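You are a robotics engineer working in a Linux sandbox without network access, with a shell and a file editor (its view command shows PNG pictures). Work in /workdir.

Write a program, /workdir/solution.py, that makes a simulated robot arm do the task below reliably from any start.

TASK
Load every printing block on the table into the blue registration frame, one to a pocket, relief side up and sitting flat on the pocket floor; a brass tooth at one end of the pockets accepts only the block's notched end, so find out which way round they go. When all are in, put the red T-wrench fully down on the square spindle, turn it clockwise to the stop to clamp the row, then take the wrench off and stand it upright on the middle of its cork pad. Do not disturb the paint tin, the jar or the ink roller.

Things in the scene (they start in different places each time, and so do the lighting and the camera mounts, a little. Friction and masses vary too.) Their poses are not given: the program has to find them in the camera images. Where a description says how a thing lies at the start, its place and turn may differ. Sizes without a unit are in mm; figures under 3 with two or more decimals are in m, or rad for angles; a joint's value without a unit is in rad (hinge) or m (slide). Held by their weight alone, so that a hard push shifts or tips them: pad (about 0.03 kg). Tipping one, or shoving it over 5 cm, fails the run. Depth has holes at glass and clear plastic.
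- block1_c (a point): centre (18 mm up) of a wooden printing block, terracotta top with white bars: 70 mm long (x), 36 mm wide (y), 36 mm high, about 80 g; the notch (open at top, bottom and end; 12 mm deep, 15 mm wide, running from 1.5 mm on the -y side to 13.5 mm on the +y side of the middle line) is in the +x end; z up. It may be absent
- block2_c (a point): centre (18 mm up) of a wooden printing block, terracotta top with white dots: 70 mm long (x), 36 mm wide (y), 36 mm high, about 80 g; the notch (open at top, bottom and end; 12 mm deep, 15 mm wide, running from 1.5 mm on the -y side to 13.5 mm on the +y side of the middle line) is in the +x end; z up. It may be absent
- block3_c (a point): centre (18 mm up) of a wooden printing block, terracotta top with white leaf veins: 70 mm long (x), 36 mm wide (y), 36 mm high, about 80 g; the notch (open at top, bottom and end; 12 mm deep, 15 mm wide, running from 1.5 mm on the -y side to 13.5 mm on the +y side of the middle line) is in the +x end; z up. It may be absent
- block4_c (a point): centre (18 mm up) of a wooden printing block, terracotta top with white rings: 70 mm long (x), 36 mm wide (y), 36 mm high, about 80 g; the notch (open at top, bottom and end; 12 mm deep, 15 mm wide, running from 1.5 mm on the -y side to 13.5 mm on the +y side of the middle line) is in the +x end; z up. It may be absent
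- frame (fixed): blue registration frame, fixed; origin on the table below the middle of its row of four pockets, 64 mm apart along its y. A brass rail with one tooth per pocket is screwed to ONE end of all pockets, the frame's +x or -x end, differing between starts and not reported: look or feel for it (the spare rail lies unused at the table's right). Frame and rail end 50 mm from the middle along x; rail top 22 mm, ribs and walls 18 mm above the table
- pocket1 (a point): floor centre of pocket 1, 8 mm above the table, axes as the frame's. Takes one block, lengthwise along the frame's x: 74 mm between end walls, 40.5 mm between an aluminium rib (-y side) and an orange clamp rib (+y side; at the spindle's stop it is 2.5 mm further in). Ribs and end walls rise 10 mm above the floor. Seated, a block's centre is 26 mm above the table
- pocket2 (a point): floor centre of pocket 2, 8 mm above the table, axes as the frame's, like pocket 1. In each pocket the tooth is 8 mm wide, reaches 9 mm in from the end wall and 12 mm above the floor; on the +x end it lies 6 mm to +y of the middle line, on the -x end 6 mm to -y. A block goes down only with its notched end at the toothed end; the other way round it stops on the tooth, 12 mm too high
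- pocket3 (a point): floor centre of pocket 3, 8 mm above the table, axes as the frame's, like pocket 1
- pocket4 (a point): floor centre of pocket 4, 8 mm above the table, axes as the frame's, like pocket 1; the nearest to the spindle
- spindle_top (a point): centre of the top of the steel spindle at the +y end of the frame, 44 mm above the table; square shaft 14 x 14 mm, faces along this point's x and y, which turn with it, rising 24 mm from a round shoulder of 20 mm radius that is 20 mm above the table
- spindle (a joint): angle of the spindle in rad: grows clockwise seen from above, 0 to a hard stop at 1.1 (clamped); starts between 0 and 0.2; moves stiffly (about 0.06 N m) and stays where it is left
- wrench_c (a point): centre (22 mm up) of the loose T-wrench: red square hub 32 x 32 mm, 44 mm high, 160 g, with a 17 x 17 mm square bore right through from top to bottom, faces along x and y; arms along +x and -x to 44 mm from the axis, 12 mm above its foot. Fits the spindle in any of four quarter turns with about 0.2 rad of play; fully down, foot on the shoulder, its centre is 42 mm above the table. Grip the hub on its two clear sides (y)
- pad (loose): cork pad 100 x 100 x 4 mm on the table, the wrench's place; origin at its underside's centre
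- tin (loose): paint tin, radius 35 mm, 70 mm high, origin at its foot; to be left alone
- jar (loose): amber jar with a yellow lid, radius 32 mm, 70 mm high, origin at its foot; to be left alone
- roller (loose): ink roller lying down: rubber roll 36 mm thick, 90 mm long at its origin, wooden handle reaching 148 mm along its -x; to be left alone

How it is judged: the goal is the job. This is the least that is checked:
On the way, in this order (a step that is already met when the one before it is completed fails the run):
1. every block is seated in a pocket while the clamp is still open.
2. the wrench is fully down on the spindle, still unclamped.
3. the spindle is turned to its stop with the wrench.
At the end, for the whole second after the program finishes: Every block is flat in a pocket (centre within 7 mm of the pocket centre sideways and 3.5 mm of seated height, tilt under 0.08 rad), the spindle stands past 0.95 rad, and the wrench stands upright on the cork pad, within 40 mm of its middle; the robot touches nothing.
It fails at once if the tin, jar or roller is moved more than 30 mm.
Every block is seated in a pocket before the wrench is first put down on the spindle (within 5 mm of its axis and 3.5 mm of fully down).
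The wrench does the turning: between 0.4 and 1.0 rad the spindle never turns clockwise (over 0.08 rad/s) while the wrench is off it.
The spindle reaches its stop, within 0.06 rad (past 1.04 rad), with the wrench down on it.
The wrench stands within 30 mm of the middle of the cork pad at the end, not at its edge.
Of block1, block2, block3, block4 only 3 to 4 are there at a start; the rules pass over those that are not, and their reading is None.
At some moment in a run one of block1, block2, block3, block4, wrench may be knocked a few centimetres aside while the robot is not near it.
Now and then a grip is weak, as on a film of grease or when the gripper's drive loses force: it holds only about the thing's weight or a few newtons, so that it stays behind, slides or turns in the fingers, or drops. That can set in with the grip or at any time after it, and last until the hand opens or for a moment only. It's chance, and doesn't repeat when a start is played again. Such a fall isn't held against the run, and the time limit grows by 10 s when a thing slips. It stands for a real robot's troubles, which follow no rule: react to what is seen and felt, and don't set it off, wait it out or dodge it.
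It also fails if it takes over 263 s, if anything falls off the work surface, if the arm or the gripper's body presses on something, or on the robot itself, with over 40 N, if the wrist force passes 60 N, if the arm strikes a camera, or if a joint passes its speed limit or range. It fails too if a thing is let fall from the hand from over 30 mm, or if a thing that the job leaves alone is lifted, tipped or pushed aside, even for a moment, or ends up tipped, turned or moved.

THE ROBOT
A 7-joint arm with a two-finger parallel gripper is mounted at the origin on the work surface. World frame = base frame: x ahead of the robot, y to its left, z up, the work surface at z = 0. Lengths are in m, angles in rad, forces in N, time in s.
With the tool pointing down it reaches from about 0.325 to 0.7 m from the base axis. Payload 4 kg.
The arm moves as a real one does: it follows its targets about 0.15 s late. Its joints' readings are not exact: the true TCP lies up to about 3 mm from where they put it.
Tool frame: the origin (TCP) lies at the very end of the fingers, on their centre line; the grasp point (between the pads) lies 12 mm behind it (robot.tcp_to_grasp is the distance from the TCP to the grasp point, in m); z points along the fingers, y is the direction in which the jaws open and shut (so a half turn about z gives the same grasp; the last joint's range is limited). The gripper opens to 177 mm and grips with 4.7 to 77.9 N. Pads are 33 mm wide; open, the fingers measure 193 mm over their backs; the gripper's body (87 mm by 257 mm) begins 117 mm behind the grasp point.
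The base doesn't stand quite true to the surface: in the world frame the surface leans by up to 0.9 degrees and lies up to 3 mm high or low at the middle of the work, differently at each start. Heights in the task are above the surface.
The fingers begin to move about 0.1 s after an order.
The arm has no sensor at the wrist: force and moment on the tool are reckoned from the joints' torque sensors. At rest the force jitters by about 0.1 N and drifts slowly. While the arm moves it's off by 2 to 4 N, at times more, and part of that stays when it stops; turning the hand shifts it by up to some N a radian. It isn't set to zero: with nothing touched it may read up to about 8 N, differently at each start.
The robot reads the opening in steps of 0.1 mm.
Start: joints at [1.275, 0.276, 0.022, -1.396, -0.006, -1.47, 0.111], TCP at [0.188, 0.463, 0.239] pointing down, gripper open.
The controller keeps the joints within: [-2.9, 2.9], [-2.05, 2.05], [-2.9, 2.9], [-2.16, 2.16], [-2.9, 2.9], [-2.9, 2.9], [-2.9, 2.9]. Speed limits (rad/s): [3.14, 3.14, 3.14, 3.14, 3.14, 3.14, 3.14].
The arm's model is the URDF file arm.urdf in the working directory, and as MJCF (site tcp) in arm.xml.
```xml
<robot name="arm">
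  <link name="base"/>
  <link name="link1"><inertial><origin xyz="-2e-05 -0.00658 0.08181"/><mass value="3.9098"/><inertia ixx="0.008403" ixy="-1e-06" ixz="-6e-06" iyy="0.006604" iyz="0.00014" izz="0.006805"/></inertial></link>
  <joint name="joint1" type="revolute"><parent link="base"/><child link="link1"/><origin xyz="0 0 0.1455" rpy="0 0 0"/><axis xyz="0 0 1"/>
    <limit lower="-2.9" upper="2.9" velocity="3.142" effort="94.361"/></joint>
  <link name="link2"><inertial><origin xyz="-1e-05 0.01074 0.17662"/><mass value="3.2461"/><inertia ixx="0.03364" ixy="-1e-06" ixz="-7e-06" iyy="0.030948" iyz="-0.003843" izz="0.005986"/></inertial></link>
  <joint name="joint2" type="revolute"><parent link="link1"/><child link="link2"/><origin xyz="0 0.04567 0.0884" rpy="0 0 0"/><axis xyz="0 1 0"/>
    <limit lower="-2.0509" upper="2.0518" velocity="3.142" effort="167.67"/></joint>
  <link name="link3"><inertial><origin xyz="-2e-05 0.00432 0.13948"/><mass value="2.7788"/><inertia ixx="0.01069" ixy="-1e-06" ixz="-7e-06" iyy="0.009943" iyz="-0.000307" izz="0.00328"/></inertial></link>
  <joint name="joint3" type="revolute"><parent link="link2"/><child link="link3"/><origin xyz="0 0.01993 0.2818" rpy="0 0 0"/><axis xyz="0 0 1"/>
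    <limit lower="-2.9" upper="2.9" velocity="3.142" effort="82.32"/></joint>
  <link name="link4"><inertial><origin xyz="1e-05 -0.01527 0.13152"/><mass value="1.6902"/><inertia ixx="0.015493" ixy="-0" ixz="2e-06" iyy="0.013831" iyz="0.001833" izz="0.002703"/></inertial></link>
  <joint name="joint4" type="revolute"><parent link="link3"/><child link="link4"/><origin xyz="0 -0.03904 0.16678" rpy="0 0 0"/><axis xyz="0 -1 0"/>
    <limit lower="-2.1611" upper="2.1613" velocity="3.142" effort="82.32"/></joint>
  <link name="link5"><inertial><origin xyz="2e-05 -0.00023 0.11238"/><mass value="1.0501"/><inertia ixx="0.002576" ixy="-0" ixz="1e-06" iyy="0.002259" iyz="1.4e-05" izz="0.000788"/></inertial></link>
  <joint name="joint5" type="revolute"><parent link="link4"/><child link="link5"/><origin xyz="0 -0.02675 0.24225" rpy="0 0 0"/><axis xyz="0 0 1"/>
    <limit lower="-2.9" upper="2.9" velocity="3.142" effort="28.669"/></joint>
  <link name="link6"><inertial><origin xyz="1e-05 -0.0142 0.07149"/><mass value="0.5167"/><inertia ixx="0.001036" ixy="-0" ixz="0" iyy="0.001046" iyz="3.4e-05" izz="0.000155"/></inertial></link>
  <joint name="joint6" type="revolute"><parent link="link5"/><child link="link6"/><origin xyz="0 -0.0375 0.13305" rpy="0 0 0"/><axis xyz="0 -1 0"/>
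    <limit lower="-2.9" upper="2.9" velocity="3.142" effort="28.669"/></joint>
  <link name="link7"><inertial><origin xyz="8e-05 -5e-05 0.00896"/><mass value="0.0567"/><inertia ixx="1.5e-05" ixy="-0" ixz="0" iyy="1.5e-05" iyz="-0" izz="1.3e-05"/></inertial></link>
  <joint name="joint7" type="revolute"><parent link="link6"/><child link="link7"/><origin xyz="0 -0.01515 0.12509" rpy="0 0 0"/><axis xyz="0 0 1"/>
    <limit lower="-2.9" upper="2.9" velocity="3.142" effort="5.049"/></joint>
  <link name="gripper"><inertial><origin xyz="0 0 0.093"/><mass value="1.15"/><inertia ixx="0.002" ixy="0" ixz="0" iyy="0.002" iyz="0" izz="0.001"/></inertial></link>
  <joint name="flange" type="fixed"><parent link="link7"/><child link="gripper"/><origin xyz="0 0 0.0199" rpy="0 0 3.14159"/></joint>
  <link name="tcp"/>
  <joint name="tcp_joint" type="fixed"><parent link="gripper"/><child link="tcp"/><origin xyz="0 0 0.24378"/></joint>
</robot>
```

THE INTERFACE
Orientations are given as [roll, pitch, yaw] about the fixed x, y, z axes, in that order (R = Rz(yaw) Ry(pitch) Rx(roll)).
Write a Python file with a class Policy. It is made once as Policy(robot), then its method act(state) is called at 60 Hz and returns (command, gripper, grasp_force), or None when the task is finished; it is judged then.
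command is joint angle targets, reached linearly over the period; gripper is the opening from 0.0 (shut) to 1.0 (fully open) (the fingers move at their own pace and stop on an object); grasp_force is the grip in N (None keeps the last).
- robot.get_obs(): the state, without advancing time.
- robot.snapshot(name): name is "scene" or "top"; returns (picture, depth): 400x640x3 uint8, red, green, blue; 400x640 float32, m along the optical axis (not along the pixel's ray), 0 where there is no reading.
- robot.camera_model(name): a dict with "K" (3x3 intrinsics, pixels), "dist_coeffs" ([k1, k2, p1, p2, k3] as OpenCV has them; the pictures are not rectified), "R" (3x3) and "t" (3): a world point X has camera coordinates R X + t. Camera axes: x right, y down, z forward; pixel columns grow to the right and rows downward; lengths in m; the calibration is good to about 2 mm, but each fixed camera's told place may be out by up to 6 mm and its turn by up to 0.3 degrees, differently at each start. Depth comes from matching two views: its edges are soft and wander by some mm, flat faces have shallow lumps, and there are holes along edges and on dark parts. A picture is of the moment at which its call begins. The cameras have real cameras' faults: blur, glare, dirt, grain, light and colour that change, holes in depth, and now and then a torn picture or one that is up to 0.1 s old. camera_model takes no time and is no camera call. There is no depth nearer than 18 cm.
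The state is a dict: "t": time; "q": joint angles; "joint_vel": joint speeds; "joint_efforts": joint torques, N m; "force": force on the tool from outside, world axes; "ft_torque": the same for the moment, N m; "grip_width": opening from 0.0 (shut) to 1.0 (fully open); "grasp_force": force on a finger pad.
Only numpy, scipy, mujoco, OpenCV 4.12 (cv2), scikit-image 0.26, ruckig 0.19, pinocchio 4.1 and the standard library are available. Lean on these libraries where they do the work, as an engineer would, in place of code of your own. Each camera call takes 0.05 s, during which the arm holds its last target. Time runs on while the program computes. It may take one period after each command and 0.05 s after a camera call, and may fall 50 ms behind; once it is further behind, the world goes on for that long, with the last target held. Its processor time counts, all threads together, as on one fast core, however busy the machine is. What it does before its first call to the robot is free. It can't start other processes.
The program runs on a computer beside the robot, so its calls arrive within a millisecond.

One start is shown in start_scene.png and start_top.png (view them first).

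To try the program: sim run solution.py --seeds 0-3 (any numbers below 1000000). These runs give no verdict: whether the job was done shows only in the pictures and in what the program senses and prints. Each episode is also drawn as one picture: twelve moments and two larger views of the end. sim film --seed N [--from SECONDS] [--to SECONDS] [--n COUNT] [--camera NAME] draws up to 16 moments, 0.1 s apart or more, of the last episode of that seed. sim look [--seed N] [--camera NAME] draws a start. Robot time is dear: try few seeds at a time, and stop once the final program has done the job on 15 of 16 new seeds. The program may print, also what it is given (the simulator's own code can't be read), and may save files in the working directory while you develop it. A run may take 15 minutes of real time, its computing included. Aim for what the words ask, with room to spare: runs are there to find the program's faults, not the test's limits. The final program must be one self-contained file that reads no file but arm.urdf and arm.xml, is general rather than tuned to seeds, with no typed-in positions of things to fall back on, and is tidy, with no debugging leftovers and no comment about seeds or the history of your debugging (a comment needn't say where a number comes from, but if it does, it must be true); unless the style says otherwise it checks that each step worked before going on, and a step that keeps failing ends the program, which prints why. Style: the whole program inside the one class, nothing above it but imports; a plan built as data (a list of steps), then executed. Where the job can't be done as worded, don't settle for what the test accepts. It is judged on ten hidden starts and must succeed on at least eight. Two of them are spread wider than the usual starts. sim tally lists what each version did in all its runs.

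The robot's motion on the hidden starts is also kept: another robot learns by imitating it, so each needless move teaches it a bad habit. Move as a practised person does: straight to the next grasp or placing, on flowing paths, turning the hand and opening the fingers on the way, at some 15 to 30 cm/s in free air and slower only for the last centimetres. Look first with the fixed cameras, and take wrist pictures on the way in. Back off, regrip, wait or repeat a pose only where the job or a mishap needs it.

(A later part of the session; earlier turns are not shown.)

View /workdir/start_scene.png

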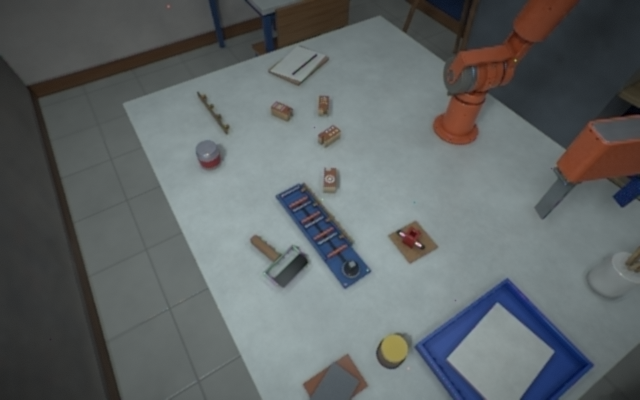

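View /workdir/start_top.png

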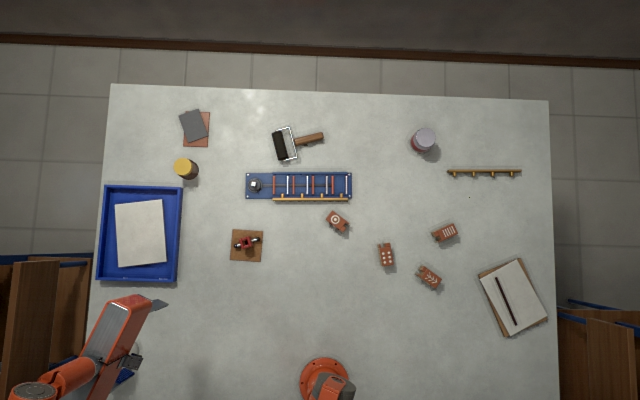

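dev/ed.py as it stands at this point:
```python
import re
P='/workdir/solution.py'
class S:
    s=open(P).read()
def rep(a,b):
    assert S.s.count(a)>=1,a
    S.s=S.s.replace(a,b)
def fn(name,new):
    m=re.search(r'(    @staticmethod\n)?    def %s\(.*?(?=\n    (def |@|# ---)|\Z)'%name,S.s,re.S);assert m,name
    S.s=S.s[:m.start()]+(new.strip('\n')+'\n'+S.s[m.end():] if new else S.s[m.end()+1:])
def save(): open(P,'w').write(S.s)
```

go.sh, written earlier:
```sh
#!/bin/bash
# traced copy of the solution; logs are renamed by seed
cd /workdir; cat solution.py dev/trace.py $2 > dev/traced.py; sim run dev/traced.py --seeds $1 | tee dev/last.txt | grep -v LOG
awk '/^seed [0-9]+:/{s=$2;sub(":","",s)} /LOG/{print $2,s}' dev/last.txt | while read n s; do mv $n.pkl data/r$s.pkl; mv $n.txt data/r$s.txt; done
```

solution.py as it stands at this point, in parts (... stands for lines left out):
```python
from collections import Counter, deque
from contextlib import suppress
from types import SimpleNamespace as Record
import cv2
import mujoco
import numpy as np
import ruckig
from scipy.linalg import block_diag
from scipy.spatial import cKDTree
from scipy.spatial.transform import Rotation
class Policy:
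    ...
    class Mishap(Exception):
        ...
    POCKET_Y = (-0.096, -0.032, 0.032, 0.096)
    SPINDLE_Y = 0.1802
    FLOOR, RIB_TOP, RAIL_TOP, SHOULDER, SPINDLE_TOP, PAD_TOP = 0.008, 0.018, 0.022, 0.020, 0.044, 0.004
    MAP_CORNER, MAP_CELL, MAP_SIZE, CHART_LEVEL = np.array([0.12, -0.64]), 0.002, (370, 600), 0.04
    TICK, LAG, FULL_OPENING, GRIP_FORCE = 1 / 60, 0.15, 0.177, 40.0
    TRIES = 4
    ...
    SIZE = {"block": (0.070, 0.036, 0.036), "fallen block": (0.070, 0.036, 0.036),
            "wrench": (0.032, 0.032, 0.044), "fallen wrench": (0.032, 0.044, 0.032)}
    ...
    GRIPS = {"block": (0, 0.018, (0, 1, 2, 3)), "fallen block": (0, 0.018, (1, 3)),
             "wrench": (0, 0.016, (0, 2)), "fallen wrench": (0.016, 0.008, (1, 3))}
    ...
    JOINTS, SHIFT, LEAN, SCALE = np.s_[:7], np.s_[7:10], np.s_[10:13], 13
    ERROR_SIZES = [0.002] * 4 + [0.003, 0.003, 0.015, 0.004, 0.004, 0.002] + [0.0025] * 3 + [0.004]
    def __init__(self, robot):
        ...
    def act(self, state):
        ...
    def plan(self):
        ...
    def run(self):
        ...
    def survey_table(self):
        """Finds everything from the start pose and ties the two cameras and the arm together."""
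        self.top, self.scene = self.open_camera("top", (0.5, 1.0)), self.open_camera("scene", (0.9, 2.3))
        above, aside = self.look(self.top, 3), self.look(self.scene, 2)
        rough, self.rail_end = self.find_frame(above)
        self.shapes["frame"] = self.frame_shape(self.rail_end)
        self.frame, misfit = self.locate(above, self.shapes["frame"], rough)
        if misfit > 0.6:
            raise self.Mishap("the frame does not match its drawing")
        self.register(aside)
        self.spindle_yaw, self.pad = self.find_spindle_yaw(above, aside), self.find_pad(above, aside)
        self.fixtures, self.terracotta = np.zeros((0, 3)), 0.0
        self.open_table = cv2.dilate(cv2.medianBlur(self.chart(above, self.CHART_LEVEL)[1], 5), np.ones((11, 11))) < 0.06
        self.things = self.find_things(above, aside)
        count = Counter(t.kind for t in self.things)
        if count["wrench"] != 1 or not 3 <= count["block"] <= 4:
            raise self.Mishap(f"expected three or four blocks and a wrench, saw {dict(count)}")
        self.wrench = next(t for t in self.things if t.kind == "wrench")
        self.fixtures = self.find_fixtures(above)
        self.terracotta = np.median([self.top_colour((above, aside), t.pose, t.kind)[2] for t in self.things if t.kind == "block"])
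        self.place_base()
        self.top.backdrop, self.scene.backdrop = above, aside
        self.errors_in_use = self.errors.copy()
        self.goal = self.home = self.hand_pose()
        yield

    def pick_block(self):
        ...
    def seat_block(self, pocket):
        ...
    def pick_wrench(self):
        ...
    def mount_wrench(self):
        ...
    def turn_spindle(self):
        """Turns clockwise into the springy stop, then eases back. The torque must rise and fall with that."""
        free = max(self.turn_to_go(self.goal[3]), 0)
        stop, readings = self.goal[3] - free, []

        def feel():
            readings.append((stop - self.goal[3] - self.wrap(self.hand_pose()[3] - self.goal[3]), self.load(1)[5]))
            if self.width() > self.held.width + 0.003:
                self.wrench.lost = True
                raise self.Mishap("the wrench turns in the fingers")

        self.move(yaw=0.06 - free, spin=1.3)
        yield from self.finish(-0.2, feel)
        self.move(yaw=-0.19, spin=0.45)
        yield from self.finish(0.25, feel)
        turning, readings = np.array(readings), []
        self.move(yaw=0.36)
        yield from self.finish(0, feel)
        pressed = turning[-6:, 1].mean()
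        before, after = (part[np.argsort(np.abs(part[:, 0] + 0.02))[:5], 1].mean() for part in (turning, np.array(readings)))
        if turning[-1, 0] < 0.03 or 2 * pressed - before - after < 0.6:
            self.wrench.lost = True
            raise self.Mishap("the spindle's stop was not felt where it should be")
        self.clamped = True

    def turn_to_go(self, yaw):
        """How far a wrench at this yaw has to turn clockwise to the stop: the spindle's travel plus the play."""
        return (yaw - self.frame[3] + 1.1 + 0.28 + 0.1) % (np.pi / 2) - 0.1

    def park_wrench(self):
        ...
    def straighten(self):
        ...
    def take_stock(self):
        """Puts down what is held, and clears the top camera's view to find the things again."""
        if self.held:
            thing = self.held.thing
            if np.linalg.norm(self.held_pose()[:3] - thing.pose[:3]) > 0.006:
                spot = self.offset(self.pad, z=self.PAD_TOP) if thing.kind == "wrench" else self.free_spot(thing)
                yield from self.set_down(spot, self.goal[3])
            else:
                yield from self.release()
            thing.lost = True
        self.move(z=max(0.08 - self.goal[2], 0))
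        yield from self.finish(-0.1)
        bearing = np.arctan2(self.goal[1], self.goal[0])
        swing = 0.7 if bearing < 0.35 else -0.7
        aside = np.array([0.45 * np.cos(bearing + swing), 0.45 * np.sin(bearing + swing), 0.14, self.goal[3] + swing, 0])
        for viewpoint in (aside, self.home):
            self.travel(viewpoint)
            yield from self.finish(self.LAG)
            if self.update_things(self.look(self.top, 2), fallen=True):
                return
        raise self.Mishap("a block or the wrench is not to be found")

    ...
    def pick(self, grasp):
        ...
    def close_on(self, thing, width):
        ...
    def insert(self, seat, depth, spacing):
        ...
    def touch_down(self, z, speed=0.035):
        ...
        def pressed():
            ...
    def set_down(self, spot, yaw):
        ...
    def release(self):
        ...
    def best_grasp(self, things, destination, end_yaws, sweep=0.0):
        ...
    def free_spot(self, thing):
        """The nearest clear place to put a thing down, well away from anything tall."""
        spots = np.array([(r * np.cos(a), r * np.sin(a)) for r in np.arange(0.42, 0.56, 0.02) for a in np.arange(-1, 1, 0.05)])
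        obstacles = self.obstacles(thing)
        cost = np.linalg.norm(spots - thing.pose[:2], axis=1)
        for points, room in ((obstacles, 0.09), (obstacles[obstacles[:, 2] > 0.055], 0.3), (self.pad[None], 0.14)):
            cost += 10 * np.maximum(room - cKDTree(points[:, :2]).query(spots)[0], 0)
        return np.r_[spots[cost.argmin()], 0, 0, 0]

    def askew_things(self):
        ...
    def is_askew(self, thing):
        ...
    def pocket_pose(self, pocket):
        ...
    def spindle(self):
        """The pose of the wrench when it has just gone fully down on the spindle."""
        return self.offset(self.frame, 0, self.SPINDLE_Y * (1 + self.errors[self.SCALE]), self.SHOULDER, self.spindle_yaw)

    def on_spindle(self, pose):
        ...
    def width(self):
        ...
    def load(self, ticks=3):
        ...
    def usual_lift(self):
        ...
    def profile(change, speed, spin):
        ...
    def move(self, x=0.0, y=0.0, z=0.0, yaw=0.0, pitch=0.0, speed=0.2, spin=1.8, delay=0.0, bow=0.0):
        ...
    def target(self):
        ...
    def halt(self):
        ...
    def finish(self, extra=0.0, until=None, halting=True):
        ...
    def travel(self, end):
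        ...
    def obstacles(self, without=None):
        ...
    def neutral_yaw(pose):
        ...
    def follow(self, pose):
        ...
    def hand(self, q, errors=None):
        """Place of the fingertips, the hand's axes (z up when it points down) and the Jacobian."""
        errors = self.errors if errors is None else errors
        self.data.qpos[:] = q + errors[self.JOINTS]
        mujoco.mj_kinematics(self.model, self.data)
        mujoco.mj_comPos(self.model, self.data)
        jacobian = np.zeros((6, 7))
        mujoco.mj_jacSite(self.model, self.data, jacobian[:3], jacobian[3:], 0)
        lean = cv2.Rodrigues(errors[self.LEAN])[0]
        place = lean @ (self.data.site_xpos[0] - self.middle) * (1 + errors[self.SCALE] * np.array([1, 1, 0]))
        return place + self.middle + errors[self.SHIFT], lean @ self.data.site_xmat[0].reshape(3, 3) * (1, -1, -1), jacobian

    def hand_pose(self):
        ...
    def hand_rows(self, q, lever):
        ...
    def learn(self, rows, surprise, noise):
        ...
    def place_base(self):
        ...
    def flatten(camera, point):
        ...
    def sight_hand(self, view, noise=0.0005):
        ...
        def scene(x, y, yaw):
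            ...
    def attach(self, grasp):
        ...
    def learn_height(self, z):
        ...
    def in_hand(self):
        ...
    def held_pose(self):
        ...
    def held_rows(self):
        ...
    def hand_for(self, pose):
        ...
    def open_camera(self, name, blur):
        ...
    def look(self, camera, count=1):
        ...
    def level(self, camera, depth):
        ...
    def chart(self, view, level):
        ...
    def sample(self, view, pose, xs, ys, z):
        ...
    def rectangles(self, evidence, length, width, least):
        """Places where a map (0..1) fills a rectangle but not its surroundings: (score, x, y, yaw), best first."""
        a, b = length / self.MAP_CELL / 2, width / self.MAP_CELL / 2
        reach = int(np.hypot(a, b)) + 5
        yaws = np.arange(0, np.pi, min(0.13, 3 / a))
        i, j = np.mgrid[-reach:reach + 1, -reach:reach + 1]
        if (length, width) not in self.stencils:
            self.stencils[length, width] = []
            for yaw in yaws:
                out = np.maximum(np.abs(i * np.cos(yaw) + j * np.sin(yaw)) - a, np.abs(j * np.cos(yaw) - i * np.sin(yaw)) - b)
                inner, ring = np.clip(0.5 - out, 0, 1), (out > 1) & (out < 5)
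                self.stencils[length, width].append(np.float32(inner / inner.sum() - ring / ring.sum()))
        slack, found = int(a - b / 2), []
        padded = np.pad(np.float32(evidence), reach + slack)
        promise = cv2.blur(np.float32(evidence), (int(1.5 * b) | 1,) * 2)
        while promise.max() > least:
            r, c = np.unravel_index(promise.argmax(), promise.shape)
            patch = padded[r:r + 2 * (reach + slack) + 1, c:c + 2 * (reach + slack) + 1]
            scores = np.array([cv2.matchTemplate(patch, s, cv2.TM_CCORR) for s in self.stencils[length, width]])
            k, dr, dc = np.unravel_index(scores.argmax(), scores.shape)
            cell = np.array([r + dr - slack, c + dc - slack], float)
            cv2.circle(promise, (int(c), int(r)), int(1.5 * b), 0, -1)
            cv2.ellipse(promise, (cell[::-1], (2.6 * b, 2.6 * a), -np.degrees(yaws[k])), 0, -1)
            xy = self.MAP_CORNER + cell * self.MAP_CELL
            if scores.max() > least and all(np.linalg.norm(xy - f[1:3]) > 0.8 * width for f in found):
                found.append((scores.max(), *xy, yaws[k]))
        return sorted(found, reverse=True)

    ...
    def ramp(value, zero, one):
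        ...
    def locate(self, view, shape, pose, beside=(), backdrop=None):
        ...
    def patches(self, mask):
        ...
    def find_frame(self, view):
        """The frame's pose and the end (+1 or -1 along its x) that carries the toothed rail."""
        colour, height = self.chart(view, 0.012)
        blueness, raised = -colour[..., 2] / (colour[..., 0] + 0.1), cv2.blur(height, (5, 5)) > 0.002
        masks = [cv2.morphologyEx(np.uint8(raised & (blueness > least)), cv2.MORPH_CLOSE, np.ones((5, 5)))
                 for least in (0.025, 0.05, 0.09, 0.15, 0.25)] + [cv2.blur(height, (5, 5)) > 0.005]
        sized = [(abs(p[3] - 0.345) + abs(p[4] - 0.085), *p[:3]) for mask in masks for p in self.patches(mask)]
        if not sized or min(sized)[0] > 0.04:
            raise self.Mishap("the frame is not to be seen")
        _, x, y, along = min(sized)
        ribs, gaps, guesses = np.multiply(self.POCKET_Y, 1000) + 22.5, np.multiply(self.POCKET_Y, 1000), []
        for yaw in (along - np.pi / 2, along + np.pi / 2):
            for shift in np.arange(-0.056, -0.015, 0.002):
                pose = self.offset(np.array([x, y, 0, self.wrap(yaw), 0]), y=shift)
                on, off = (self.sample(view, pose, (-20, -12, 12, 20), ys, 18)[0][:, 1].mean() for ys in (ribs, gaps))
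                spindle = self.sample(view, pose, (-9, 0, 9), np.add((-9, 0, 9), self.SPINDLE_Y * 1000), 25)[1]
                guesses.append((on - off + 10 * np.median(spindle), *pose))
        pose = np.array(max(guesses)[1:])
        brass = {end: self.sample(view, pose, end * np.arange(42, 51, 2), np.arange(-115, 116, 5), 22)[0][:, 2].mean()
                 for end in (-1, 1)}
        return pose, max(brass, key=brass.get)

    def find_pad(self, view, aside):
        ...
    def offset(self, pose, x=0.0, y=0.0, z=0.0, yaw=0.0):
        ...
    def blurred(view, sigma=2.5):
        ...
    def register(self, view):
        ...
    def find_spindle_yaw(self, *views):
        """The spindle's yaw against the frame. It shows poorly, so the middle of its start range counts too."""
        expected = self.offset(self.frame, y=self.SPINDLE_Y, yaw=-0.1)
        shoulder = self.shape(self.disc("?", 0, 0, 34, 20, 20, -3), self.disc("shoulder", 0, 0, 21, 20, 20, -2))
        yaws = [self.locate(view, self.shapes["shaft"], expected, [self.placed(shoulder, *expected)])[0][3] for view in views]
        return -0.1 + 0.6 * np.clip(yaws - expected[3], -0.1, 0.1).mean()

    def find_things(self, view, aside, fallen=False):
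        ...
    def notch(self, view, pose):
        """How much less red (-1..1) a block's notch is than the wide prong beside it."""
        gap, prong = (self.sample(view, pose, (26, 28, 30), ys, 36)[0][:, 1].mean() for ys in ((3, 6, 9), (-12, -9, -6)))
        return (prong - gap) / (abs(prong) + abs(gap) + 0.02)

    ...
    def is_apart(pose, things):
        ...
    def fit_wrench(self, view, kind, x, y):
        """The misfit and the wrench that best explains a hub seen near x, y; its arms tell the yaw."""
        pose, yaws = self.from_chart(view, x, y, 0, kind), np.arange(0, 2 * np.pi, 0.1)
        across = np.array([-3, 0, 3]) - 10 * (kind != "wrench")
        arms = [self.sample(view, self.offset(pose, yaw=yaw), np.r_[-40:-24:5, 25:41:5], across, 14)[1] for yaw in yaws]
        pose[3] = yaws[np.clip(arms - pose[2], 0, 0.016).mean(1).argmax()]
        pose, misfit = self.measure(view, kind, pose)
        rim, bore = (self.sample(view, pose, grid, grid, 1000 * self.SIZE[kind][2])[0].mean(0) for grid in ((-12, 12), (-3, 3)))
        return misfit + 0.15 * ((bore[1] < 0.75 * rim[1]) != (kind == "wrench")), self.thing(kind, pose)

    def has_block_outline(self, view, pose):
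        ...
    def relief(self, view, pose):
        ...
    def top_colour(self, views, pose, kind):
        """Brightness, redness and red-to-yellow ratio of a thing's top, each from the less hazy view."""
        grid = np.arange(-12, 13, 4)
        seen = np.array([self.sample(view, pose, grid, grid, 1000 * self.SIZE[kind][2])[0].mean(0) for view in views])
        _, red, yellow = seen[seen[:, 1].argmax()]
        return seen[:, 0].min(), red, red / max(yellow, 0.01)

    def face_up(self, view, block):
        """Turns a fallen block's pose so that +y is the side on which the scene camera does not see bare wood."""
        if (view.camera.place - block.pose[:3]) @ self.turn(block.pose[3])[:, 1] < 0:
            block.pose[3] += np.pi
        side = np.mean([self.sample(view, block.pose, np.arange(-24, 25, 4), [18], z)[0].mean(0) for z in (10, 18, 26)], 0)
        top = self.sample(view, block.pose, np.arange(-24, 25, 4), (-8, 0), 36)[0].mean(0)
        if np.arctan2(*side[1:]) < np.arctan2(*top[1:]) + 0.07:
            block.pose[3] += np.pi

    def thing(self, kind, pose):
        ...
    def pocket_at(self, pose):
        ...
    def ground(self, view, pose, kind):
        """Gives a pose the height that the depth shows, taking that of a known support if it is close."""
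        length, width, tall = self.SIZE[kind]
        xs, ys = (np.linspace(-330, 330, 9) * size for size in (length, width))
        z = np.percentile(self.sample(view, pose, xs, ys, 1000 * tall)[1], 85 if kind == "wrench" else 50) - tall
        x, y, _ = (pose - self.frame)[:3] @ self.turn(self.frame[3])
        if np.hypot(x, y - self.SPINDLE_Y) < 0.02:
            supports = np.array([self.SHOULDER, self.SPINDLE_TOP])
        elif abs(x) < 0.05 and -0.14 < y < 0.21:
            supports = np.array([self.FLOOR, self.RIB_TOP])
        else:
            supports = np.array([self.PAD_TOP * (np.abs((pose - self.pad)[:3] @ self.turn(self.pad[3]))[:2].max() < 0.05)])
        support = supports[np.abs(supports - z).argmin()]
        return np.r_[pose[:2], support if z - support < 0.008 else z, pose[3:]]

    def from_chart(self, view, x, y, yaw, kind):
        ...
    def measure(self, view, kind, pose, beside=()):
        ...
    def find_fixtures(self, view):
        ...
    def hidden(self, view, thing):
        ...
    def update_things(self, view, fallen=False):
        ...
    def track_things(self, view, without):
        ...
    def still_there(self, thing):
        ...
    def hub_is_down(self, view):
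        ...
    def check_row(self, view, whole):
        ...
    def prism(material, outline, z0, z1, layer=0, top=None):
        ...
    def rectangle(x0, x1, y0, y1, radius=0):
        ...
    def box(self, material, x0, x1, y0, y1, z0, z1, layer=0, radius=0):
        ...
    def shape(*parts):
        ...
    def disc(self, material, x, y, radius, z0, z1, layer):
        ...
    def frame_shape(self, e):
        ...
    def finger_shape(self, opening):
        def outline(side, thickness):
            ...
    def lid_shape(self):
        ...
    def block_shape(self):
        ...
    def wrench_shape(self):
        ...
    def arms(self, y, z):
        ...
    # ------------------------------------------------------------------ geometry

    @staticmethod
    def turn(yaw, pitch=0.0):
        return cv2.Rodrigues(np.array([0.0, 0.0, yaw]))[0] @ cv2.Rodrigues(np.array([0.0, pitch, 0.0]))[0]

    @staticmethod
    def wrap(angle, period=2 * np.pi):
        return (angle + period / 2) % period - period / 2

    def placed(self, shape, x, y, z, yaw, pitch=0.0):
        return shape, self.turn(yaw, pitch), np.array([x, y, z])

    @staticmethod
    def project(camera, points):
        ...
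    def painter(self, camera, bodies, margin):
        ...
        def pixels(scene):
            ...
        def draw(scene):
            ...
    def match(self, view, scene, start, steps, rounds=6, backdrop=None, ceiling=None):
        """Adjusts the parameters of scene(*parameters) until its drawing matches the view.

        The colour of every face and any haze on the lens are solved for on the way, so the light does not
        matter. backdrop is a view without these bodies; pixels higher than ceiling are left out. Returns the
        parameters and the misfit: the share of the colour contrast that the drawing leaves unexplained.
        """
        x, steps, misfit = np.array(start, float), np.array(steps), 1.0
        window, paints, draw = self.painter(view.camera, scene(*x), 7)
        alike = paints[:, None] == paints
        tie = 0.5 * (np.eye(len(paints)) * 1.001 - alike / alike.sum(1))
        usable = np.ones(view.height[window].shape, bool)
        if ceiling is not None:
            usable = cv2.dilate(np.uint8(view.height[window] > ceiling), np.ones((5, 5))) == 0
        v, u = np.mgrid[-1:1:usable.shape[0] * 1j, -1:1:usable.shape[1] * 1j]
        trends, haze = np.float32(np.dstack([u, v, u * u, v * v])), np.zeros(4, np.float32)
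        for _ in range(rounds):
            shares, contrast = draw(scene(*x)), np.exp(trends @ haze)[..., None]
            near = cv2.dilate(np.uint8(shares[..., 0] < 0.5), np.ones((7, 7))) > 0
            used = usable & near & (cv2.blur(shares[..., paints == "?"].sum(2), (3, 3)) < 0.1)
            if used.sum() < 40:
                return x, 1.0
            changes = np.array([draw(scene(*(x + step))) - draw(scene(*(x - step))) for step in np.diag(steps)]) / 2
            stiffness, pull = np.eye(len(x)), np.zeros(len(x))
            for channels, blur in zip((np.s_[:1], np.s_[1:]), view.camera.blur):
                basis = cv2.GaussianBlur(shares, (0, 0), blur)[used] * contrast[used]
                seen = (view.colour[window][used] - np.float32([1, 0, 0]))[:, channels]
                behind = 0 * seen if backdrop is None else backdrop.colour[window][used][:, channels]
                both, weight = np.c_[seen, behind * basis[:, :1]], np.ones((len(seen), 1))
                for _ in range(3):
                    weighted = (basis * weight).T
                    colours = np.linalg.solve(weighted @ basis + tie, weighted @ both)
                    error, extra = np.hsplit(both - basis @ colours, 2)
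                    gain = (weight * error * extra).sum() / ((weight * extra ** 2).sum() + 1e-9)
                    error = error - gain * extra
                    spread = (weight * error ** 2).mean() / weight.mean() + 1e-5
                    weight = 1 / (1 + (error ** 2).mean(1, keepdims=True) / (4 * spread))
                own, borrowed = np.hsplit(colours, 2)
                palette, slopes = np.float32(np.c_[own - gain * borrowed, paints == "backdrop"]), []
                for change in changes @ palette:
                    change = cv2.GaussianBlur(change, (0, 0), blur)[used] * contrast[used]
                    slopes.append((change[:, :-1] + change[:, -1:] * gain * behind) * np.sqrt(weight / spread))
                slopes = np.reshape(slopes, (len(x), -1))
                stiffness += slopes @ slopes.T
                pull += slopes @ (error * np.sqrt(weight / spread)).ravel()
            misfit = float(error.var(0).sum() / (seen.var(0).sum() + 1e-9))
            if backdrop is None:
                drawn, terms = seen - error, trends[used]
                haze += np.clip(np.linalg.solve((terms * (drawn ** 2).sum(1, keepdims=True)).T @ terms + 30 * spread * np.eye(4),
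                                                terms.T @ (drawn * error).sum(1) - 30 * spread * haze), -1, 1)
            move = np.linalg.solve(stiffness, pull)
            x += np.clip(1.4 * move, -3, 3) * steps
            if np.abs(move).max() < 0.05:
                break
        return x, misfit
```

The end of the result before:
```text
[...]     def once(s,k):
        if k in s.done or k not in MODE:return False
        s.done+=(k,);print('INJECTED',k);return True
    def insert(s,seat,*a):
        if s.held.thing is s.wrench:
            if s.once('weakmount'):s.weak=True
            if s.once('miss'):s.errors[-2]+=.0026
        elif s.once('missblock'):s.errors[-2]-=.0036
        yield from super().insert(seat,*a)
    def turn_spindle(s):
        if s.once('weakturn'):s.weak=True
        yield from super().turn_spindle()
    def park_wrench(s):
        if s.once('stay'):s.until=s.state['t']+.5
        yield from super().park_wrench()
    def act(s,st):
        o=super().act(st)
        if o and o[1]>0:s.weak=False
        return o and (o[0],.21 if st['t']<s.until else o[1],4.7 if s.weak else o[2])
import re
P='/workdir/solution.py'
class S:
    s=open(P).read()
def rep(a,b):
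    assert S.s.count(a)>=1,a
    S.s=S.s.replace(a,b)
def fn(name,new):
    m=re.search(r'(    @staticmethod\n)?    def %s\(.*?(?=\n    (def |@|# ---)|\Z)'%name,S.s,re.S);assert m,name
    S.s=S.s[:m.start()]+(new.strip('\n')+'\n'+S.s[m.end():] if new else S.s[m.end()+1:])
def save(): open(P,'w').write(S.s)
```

```bash
cd /workdir/dev && python3 - <<'E'
from ed import *
rep("return (yaw - self.frame[3] + 1.1 + 0.28 + 0.1) % (np.pi / 2) - 0.1","""travel, play, overshoot = 1.1, 0.28, 0.135
        return (yaw - self.frame[3] + travel + play + overshoot) % (np.pi / 2) - overshoot""")
save()
E
cat > f_r.py <<'E'

Traced=Policy
class Policy(Traced):
    LIMIT=80
    def learn_height(s,z):
        if s.held.thing is s.wrench: print('INJECTED slid'); return False
        return super().learn_height(z)
    def hub_is_down(s,v):
        r=super().hub_is_down(v);print('hub down',r);return r
    def touch_down(s,z,speed=.035):
        if s.held and s.held.thing is s.wrench and not s.clamped: print('before:',Traced.hub_is_down(s,s.look(s.scene)))
        return (yield from super().touch_down(z,speed))
E
cd ..; dev/go.sh 13-15 dev/f_r.py; awk 'length>120{print FILENAME": "FNR": "length}' solution.py; python3 -m pyflakes solution.py
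```

```text
seed 13: ran (44.06 s, 1.26 s of it while the program computed)
  peaks (forces smoothed over 0.04 s; joint_speed as a share of its limit): {'wrist_N': 20.86, 'joint_speed': 0.64}
  printed:
    before: False
    INJECTED slid
    hub down True
    Done: the blocks are clamped and the wrench is on its pad.
seed 14: ran (43.66 s, 1.41 s of it while the program computed)
  peaks (forces smoothed over 0.04 s; joint_speed as a share of its limit): {'wrist_N': 16.89, 'joint_speed': 0.7}
  printed:
    before: False
    INJECTED slid
    hub down True
    Done: the blocks are clamped and the wrench is on its pad.
seed 15: ran (41.7 s, 1.13 s of it while the program computed)
  peaks (forces smoothed over 0.04 s; joint_speed as a share of its limit): {'wrist_N': 31.73, 'joint_speed': 0.64}
  printed:
    before: False
    INJECTED slid
    hub down True
    Done: the blocks are clamped and the wrench is on its pad.
seed 13 drawn, picture: /workdir/pics/film_74_13.png
seed 14 drawn, picture: /workdir/pics/film_74_14.png
seed 15 drawn, picture: /workdir/pics/film_74_15.png
3 run
solution.py: 121: 121
solution.py: 128: 131
solution.py: 190: 125
solution.py: 255: 121
solution.py: 391: 127
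solution.py: 412: 122
solution.py: 544: 124
solution.py: 695: 126
solution.py: 788: 126
solution.py: 825: 121
solution.py: 839: 128
solution.py: 864: 123
solution.py: 891: 123
solution.py: 979: 122
solution.py: 1183: 129
```

```bash
cd /workdir/dev && python3 - <<'E'
from ed import *
rep("""        self.open_table = cv2.dilate(cv2.medianBlur(self.chart(above, self.CHART_LEVEL)[1], 5), np.ones((11, 11))) < 0.06
""","""        _, height = self.chart(above, self.CHART_LEVEL)
        self.open_table = cv2.dilate(cv2.medianBlur(height, 5), np.ones((11, 11))) < 0.06
""")
rep("""np.median([self.top_colour((above, aside), t.pose, t.kind)[2] for t in self.things if t.kind == "block"])""","""np.median([self.top_colour((above, aside), t.pose, t.kind)[2]
                                     for t in self.things if t.kind == "block"])""")
rep("""[:5], 1].mean() for part in (turning, np.array(readings)))""","""[:5], 1].mean()
                         for part in (turning, np.array(readings)))""")
rep("""        aside = np.array([0.45 * np.cos(bearing + swing), 0.45 * np.sin(bearing + swing), 0.14, self.goal[3] + swing, 0])""","""        aside = np.r_[self.turn(bearing + swing) @ (0.45, 0, 0.14), self.goal[3] + swing, 0]""")
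rep(""" for r in np.arange(0.42, 0.56, 0.02) for a in np.arange(-1, 1, 0.05)])""","""
                          for r in np.arange(0.42, 0.56, 0.02) for a in np.arange(-1, 1, 0.05)])""")
rep("""        return self.offset(self.frame, 0, self.SPINDLE_Y * (1 + self.errors[self.SCALE]), self.SHOULDER, self.spindle_yaw)""","""        along = self.SPINDLE_Y * (1 + self.errors[self.SCALE])
        return self.offset(self.frame, 0, along, self.SHOULDER, self.spindle_yaw)""")
rep("""        return place + self.middle + errors[self.SHIFT], lean @ self.data.site_xmat[0].reshape(3, 3) * (1, -1, -1), jacobian""","""        axes = lean @ self.data.site_xmat[0].reshape(3, 3) * (1, -1, -1)
        return place + self.middle + errors[self.SHIFT], axes, jacobian""")
rep("""                out = np.maximum(np.abs(i * np.cos(yaw) + j * np.sin(yaw)) - a, np.abs(j * np.cos(yaw) - i * np.sin(yaw)) - b)""","""                along, across = i * np.cos(yaw) + j * np.sin(yaw), j * np.cos(yaw) - i * np.sin(yaw)
                out = np.maximum(np.abs(along) - a, np.abs(across) - b)""")
rep("""        yaws = [self.locate(view, self.shapes["shaft"], expected, [self.placed(shoulder, *expected)])[0][3] for view in views]""","""        beside = [self.placed(shoulder, *expected)]
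        yaws = [self.locate(view, self.shapes["shaft"], expected, beside)[0][3] for view in views]""")
rep("""[0][:, 1].mean() for ys in ((3, 6, 9), (-12, -9, -6)))""","""[0][:, 1].mean()
                      for ys in ((3, 6, 9), (-12, -9, -6)))""")
rep("""[0].mean(0) for grid in ((-12, 12), (-3, 3)))""","""[0].mean(0)
                     for grid in ((-12, 12), (-3, 3)))""")
rep("""        side = np.mean([self.sample(view, block.pose, np.arange(-24, 25, 4), [18], z)[0].mean(0) for z in (10, 18, 26)], 0)
        top = self.sample(view, block.pose, np.arange(-24, 25, 4), (-8, 0), 36)""","""        along = np.arange(-24, 25, 4)
        side = np.mean([self.sample(view, block.pose, along, [18], z)[0].mean(0) for z in (10, 18, 26)], 0)
        top = self.sample(view, block.pose, along, (-8, 0), 36)""")
rep("""            supports = np.array([self.PAD_TOP * (np.abs((pose - self.pad)[:3] @ self.turn(self.pad[3]))[:2].max() < 0.05)])""","""            on_pad = np.abs((pose - self.pad)[:3] @ self.turn(self.pad[3]))[:2].max() < 0.05
            supports = np.array([self.PAD_TOP * on_pad])""")
rep("""                haze += np.clip(np.linalg.solve((terms * (drawn ** 2).sum(1, keepdims=True)).T @ terms + 30 * spread * np.eye(4),
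                                                terms.T @ (drawn * error).sum(1) - 30 * spread * haze), -1, 1)""","""                normal = (terms * (drawn ** 2).sum(1, keepdims=True)).T @ terms + 30 * spread * np.eye(4)
                haze += np.clip(np.linalg.solve(normal, terms.T @ (drawn * error).sum(1) - 30 * spread * haze), -1, 1)""")
rep("""    def wrap(angle, period=2 * np.pi):
        return (angle + period / 2) % period - period / 2""","""    def wrap(angle):
        return (angle + np.pi) % (2 * np.pi) - np.pi""")
save()
E
cd ..; grep -n "wrap(" solution.py | grep -v "def " | head -20; awk 'length>120' solution.py; python3 - <<'E'
import re,ast
s=open('solution.py').read();t=ast.parse(s)
for n in set(re.findall(r'def (\w+)',s))|set(re.findall(r'\b[A-Z][A-Z_]{2,}\b',s))|set(re.findall(r'self\.(\w+)',s)):
    if len(re.findall(r'\b%s\b'%n,s))<2:print('once',n)
for f in ast.walk(t):
    if isinstance(f,ast.FunctionDef):
        st={n.id for n in ast.walk(f) if isinstance(n,ast.Name) and isinstance(n.ctx,ast.Store)}|{a.arg for a in f.args.args}
        ld={n.id for n in ast.walk(f) if isinstance(n,ast.Name) and isinstance(n.ctx,ast.Load)}
        u=st-ld-{'_'}
        if u:print(f.name,u)
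E
cp solution.py dev/v4.py; sim run solution.py --seeds 100-103
```

```text
179:            readings.append((stop - self.goal[3] - self.wrap(self.hand_pose()[3] - self.goal[3]), self.load(1)[5]))
378:                wrist = self.wrap(pose[3] - self.neutral_yaw(pose))
382:                for end in self.wrap(np.subtract(end_yaws, twist + neutral)):
755:                pose = self.offset(np.array([x, y, 0, self.wrap(yaw), 0]), y=shift)
887:            if np.linalg.norm(off[:2]) < 0.005 and abs(off[2]) < 0.005 and abs(self.wrap(off[3])) < 0.12:
            bodies = [(self.shapes["wrench"], R, np.r_[self.spindle[:2], z]), (self.finger_shape(self.width()), R, place)]
once RETR_EXTERNAL
once __init__
once MORPH_CLOSE
once act
once TM_CCORR
once CHAIN_APPROX_SIMPLE
seed 100: ran (41.1 s, 1.27 s of it while the program computed)
  peaks (forces smoothed over 0.04 s; joint_speed as a share of its limit): {'wrist_N': 18.03, 'joint_speed': 0.74}
  printed:
    Done: the blocks are clamped and the wrench is on its pad.
seed 101: ran (46.1 s, 1.4 s of it while the program computed)
  peaks (forces smoothed over 0.04 s; joint_speed as a share of its limit): {'wrist_N': 27.98, 'joint_speed': 0.67}
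  printed:
    11.4 s, seat_block: the block slipped out of the fingers
    23.4 s, seat_block: the block slipped out of the fingers
    Done: the blocks are clamped and the wrench is on its pad.
seed 102: ran (45.27 s, 1.02 s of it while the program computed)
  peaks (forces smoothed over 0.04 s; joint_speed as a share of its limit): {'wrist_N': 25.59, 'joint_speed': 0.73}
  printed:
    Done: the blocks are clamped and the wrench is on its pad.
seed 103: ran (42.03 s, 1.07 s of it while the program computed)
  peaks (forces smoothed over 0.04 s; joint_speed as a share of its limit): {'wrist_N': 25.7, 'joint_speed': 0.71}
  printed:
    Done: the blocks are clamped and the wrench is on its pad.
seed 100 drawn, picture: /workdir/pics/film_78_100.png
seed 101 drawn, picture: /workdir/pics/film_78_101.png
seed 102 drawn, picture: /workdir/pics/film_78_102.png
seed 103 drawn, picture: /workdir/pics/film_78_103.png
4 run
```

View /workdir/pics/film_78_100.png

View /workdir/pics/film_78_101.png

View /workdir/pics/film_78_102.png

View /workdir/pics/film_78_103.png

```bash
cd /workdir; sim tally | tail -30
```

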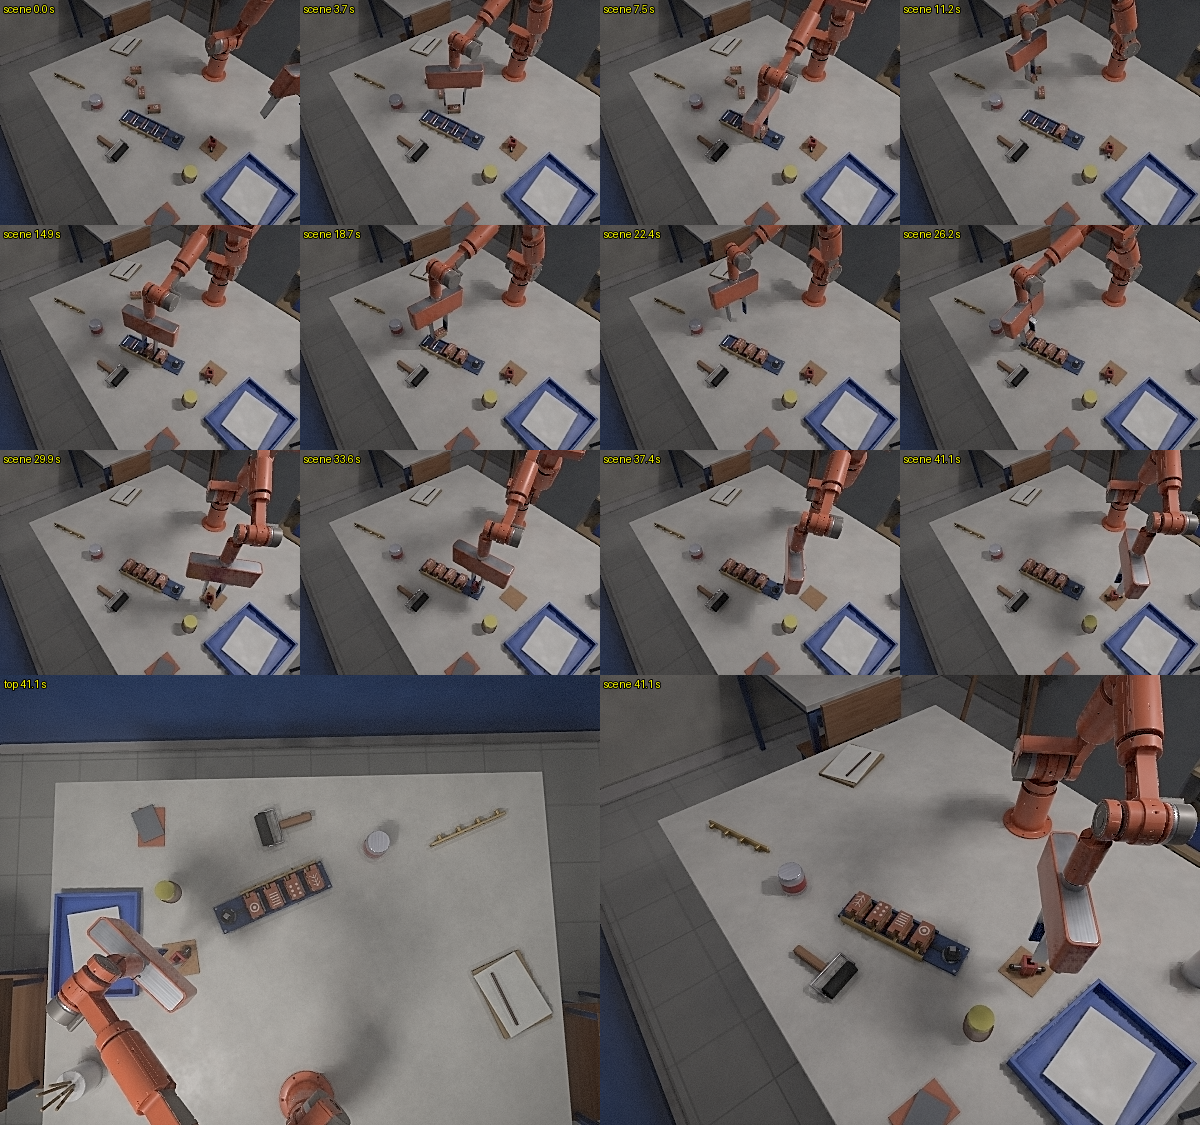

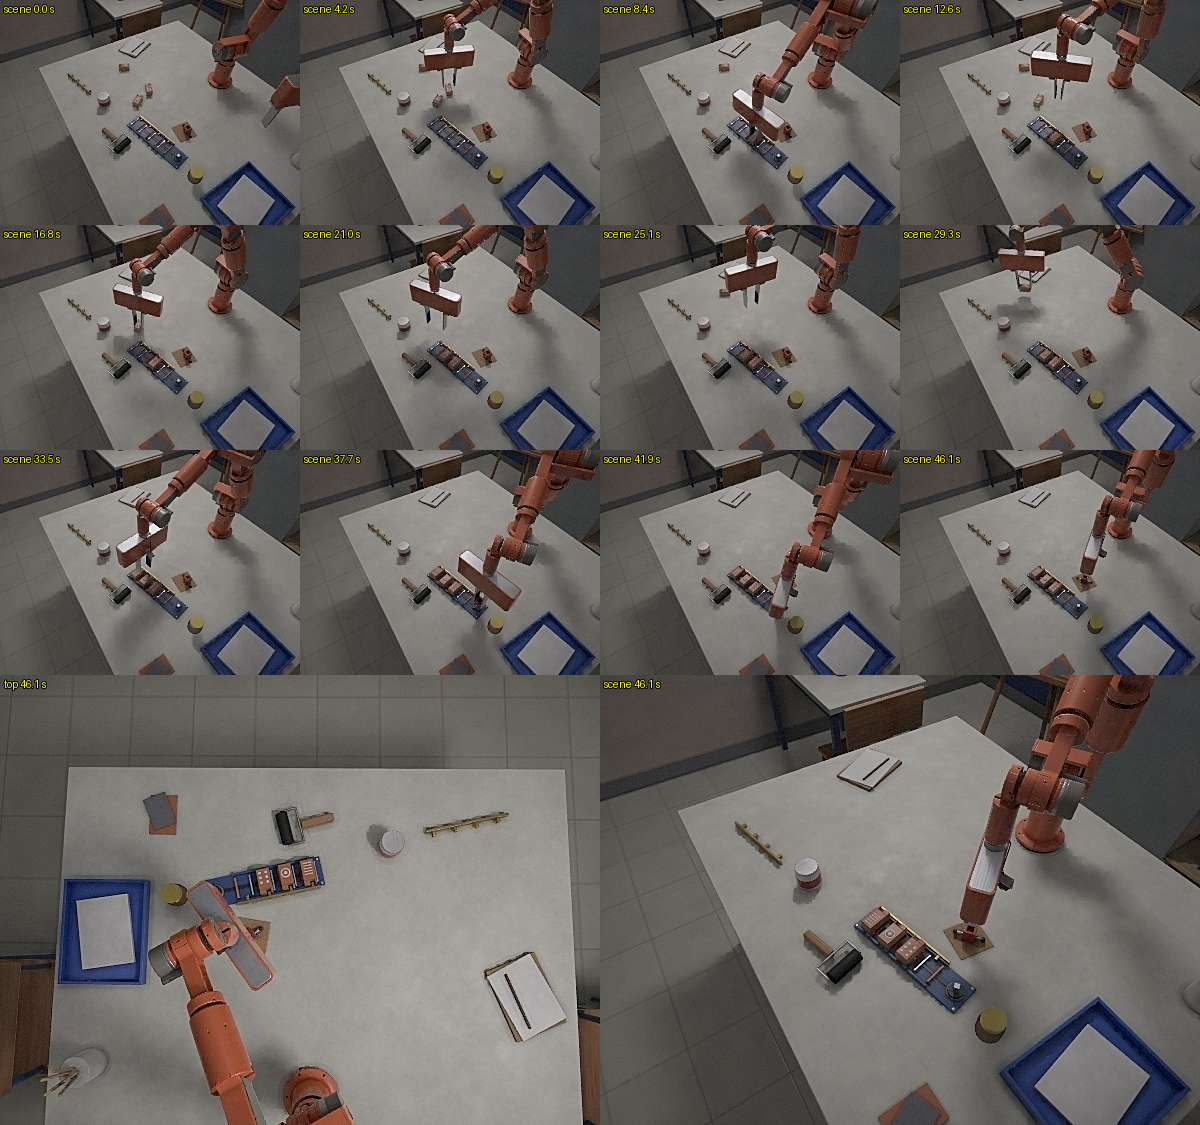

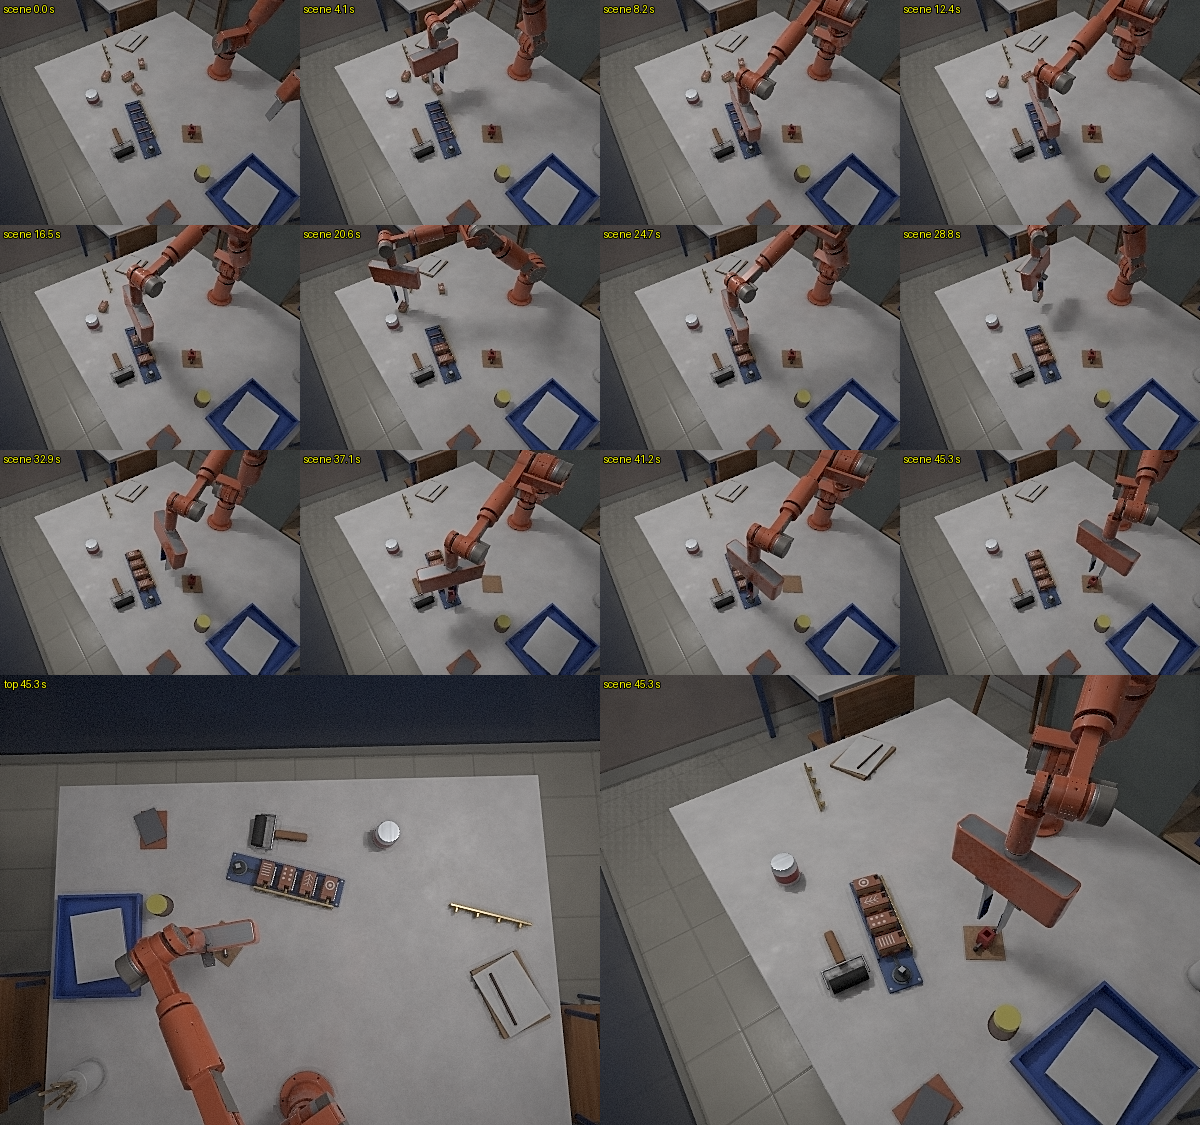

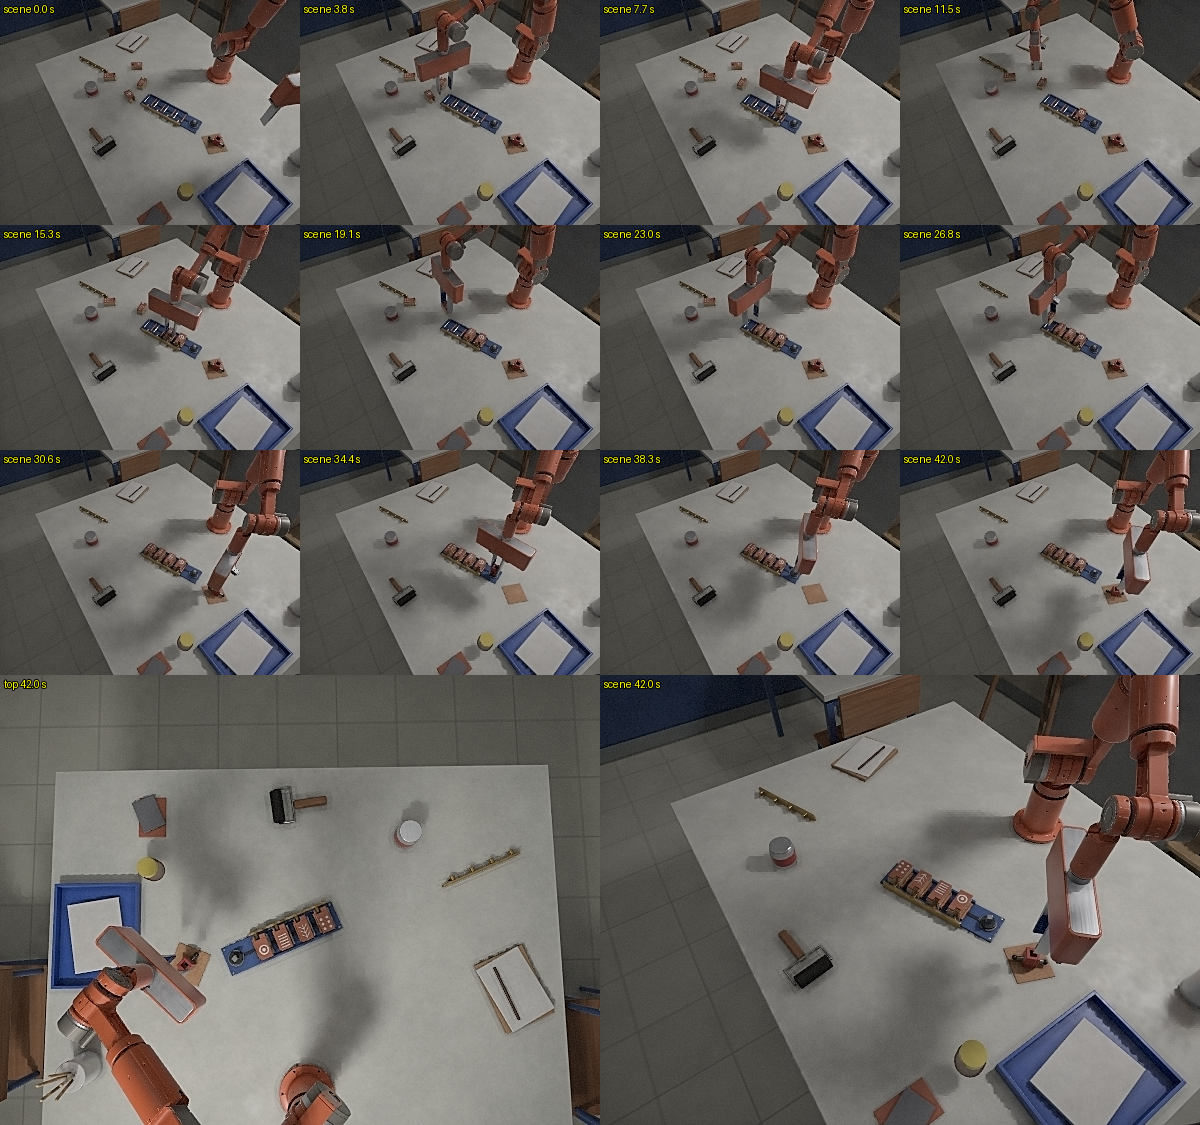

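```text
versions 1-3: 12 runs
version 4, dev/traced.py: 2 runs, on seeds 1-2; peak wrist force 22 N, highest fall 0 mm, largest shift of a thing to be left alone 0 mm
version 5, dev/traced.py: 3 runs, on seeds 3-5; peak wrist force 19 N, highest fall 0 mm, largest shift of a thing to be left alone 0 mm
version 6, dev/traced.py: 5 runs, on seeds 4-8; peak wrist force 21 N, highest fall 0 mm, largest shift of a thing to be left alone 0 mm
version 7, dev/traced.py: 2 runs, on seeds 9-10; peak wrist force 62 N, highest fall 2 mm, largest shift of a thing to be left alone 0 mm
version 8, dev/traced.py: 2 runs, on seeds 11-12; peak wrist force 27 N, highest fall 44 mm, largest shift of a thing to be left alone 0 mm
version 9, dev/grab.py: 36 runs, on seeds 8-43; peak wrist force 1 N, highest fall 0 mm, largest shift of a thing to be left alone 0 mm
version 10, dev/traced.py: 6 runs, on seeds 11,17,22,28,39,41; peak wrist force 27 N, highest fall 0 mm, largest shift of a thing to be left alone 0 mm
version 11, dev/traced.py: 1 runs, on seeds 26; peak wrist force 23 N, highest fall 0 mm, largest shift of a thing to be left alone 0 mm
version 12, dev/traced.py: 1 runs, on seeds 27; peak wrist force 20 N, highest fall 0 mm, largest shift of a thing to be left alone 0 mm
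version 13, dev/traced.py: 1 runs, on seeds 34; peak wrist force 27 N, highest fall 0 mm, largest shift of a thing to be left alone 0 mm
version 14, dev/traced.py: 3 runs, on seeds 13-15; peak wrist force 32 N, highest fall 0 mm, largest shift of a thing to be left alone 0 mm
version 15, solution.py as it stands: 4 runs, on seeds 100-103; peak wrist force 28 N, highest fall 0 mm, largest shift of a thing to be left alone 0 mm
```

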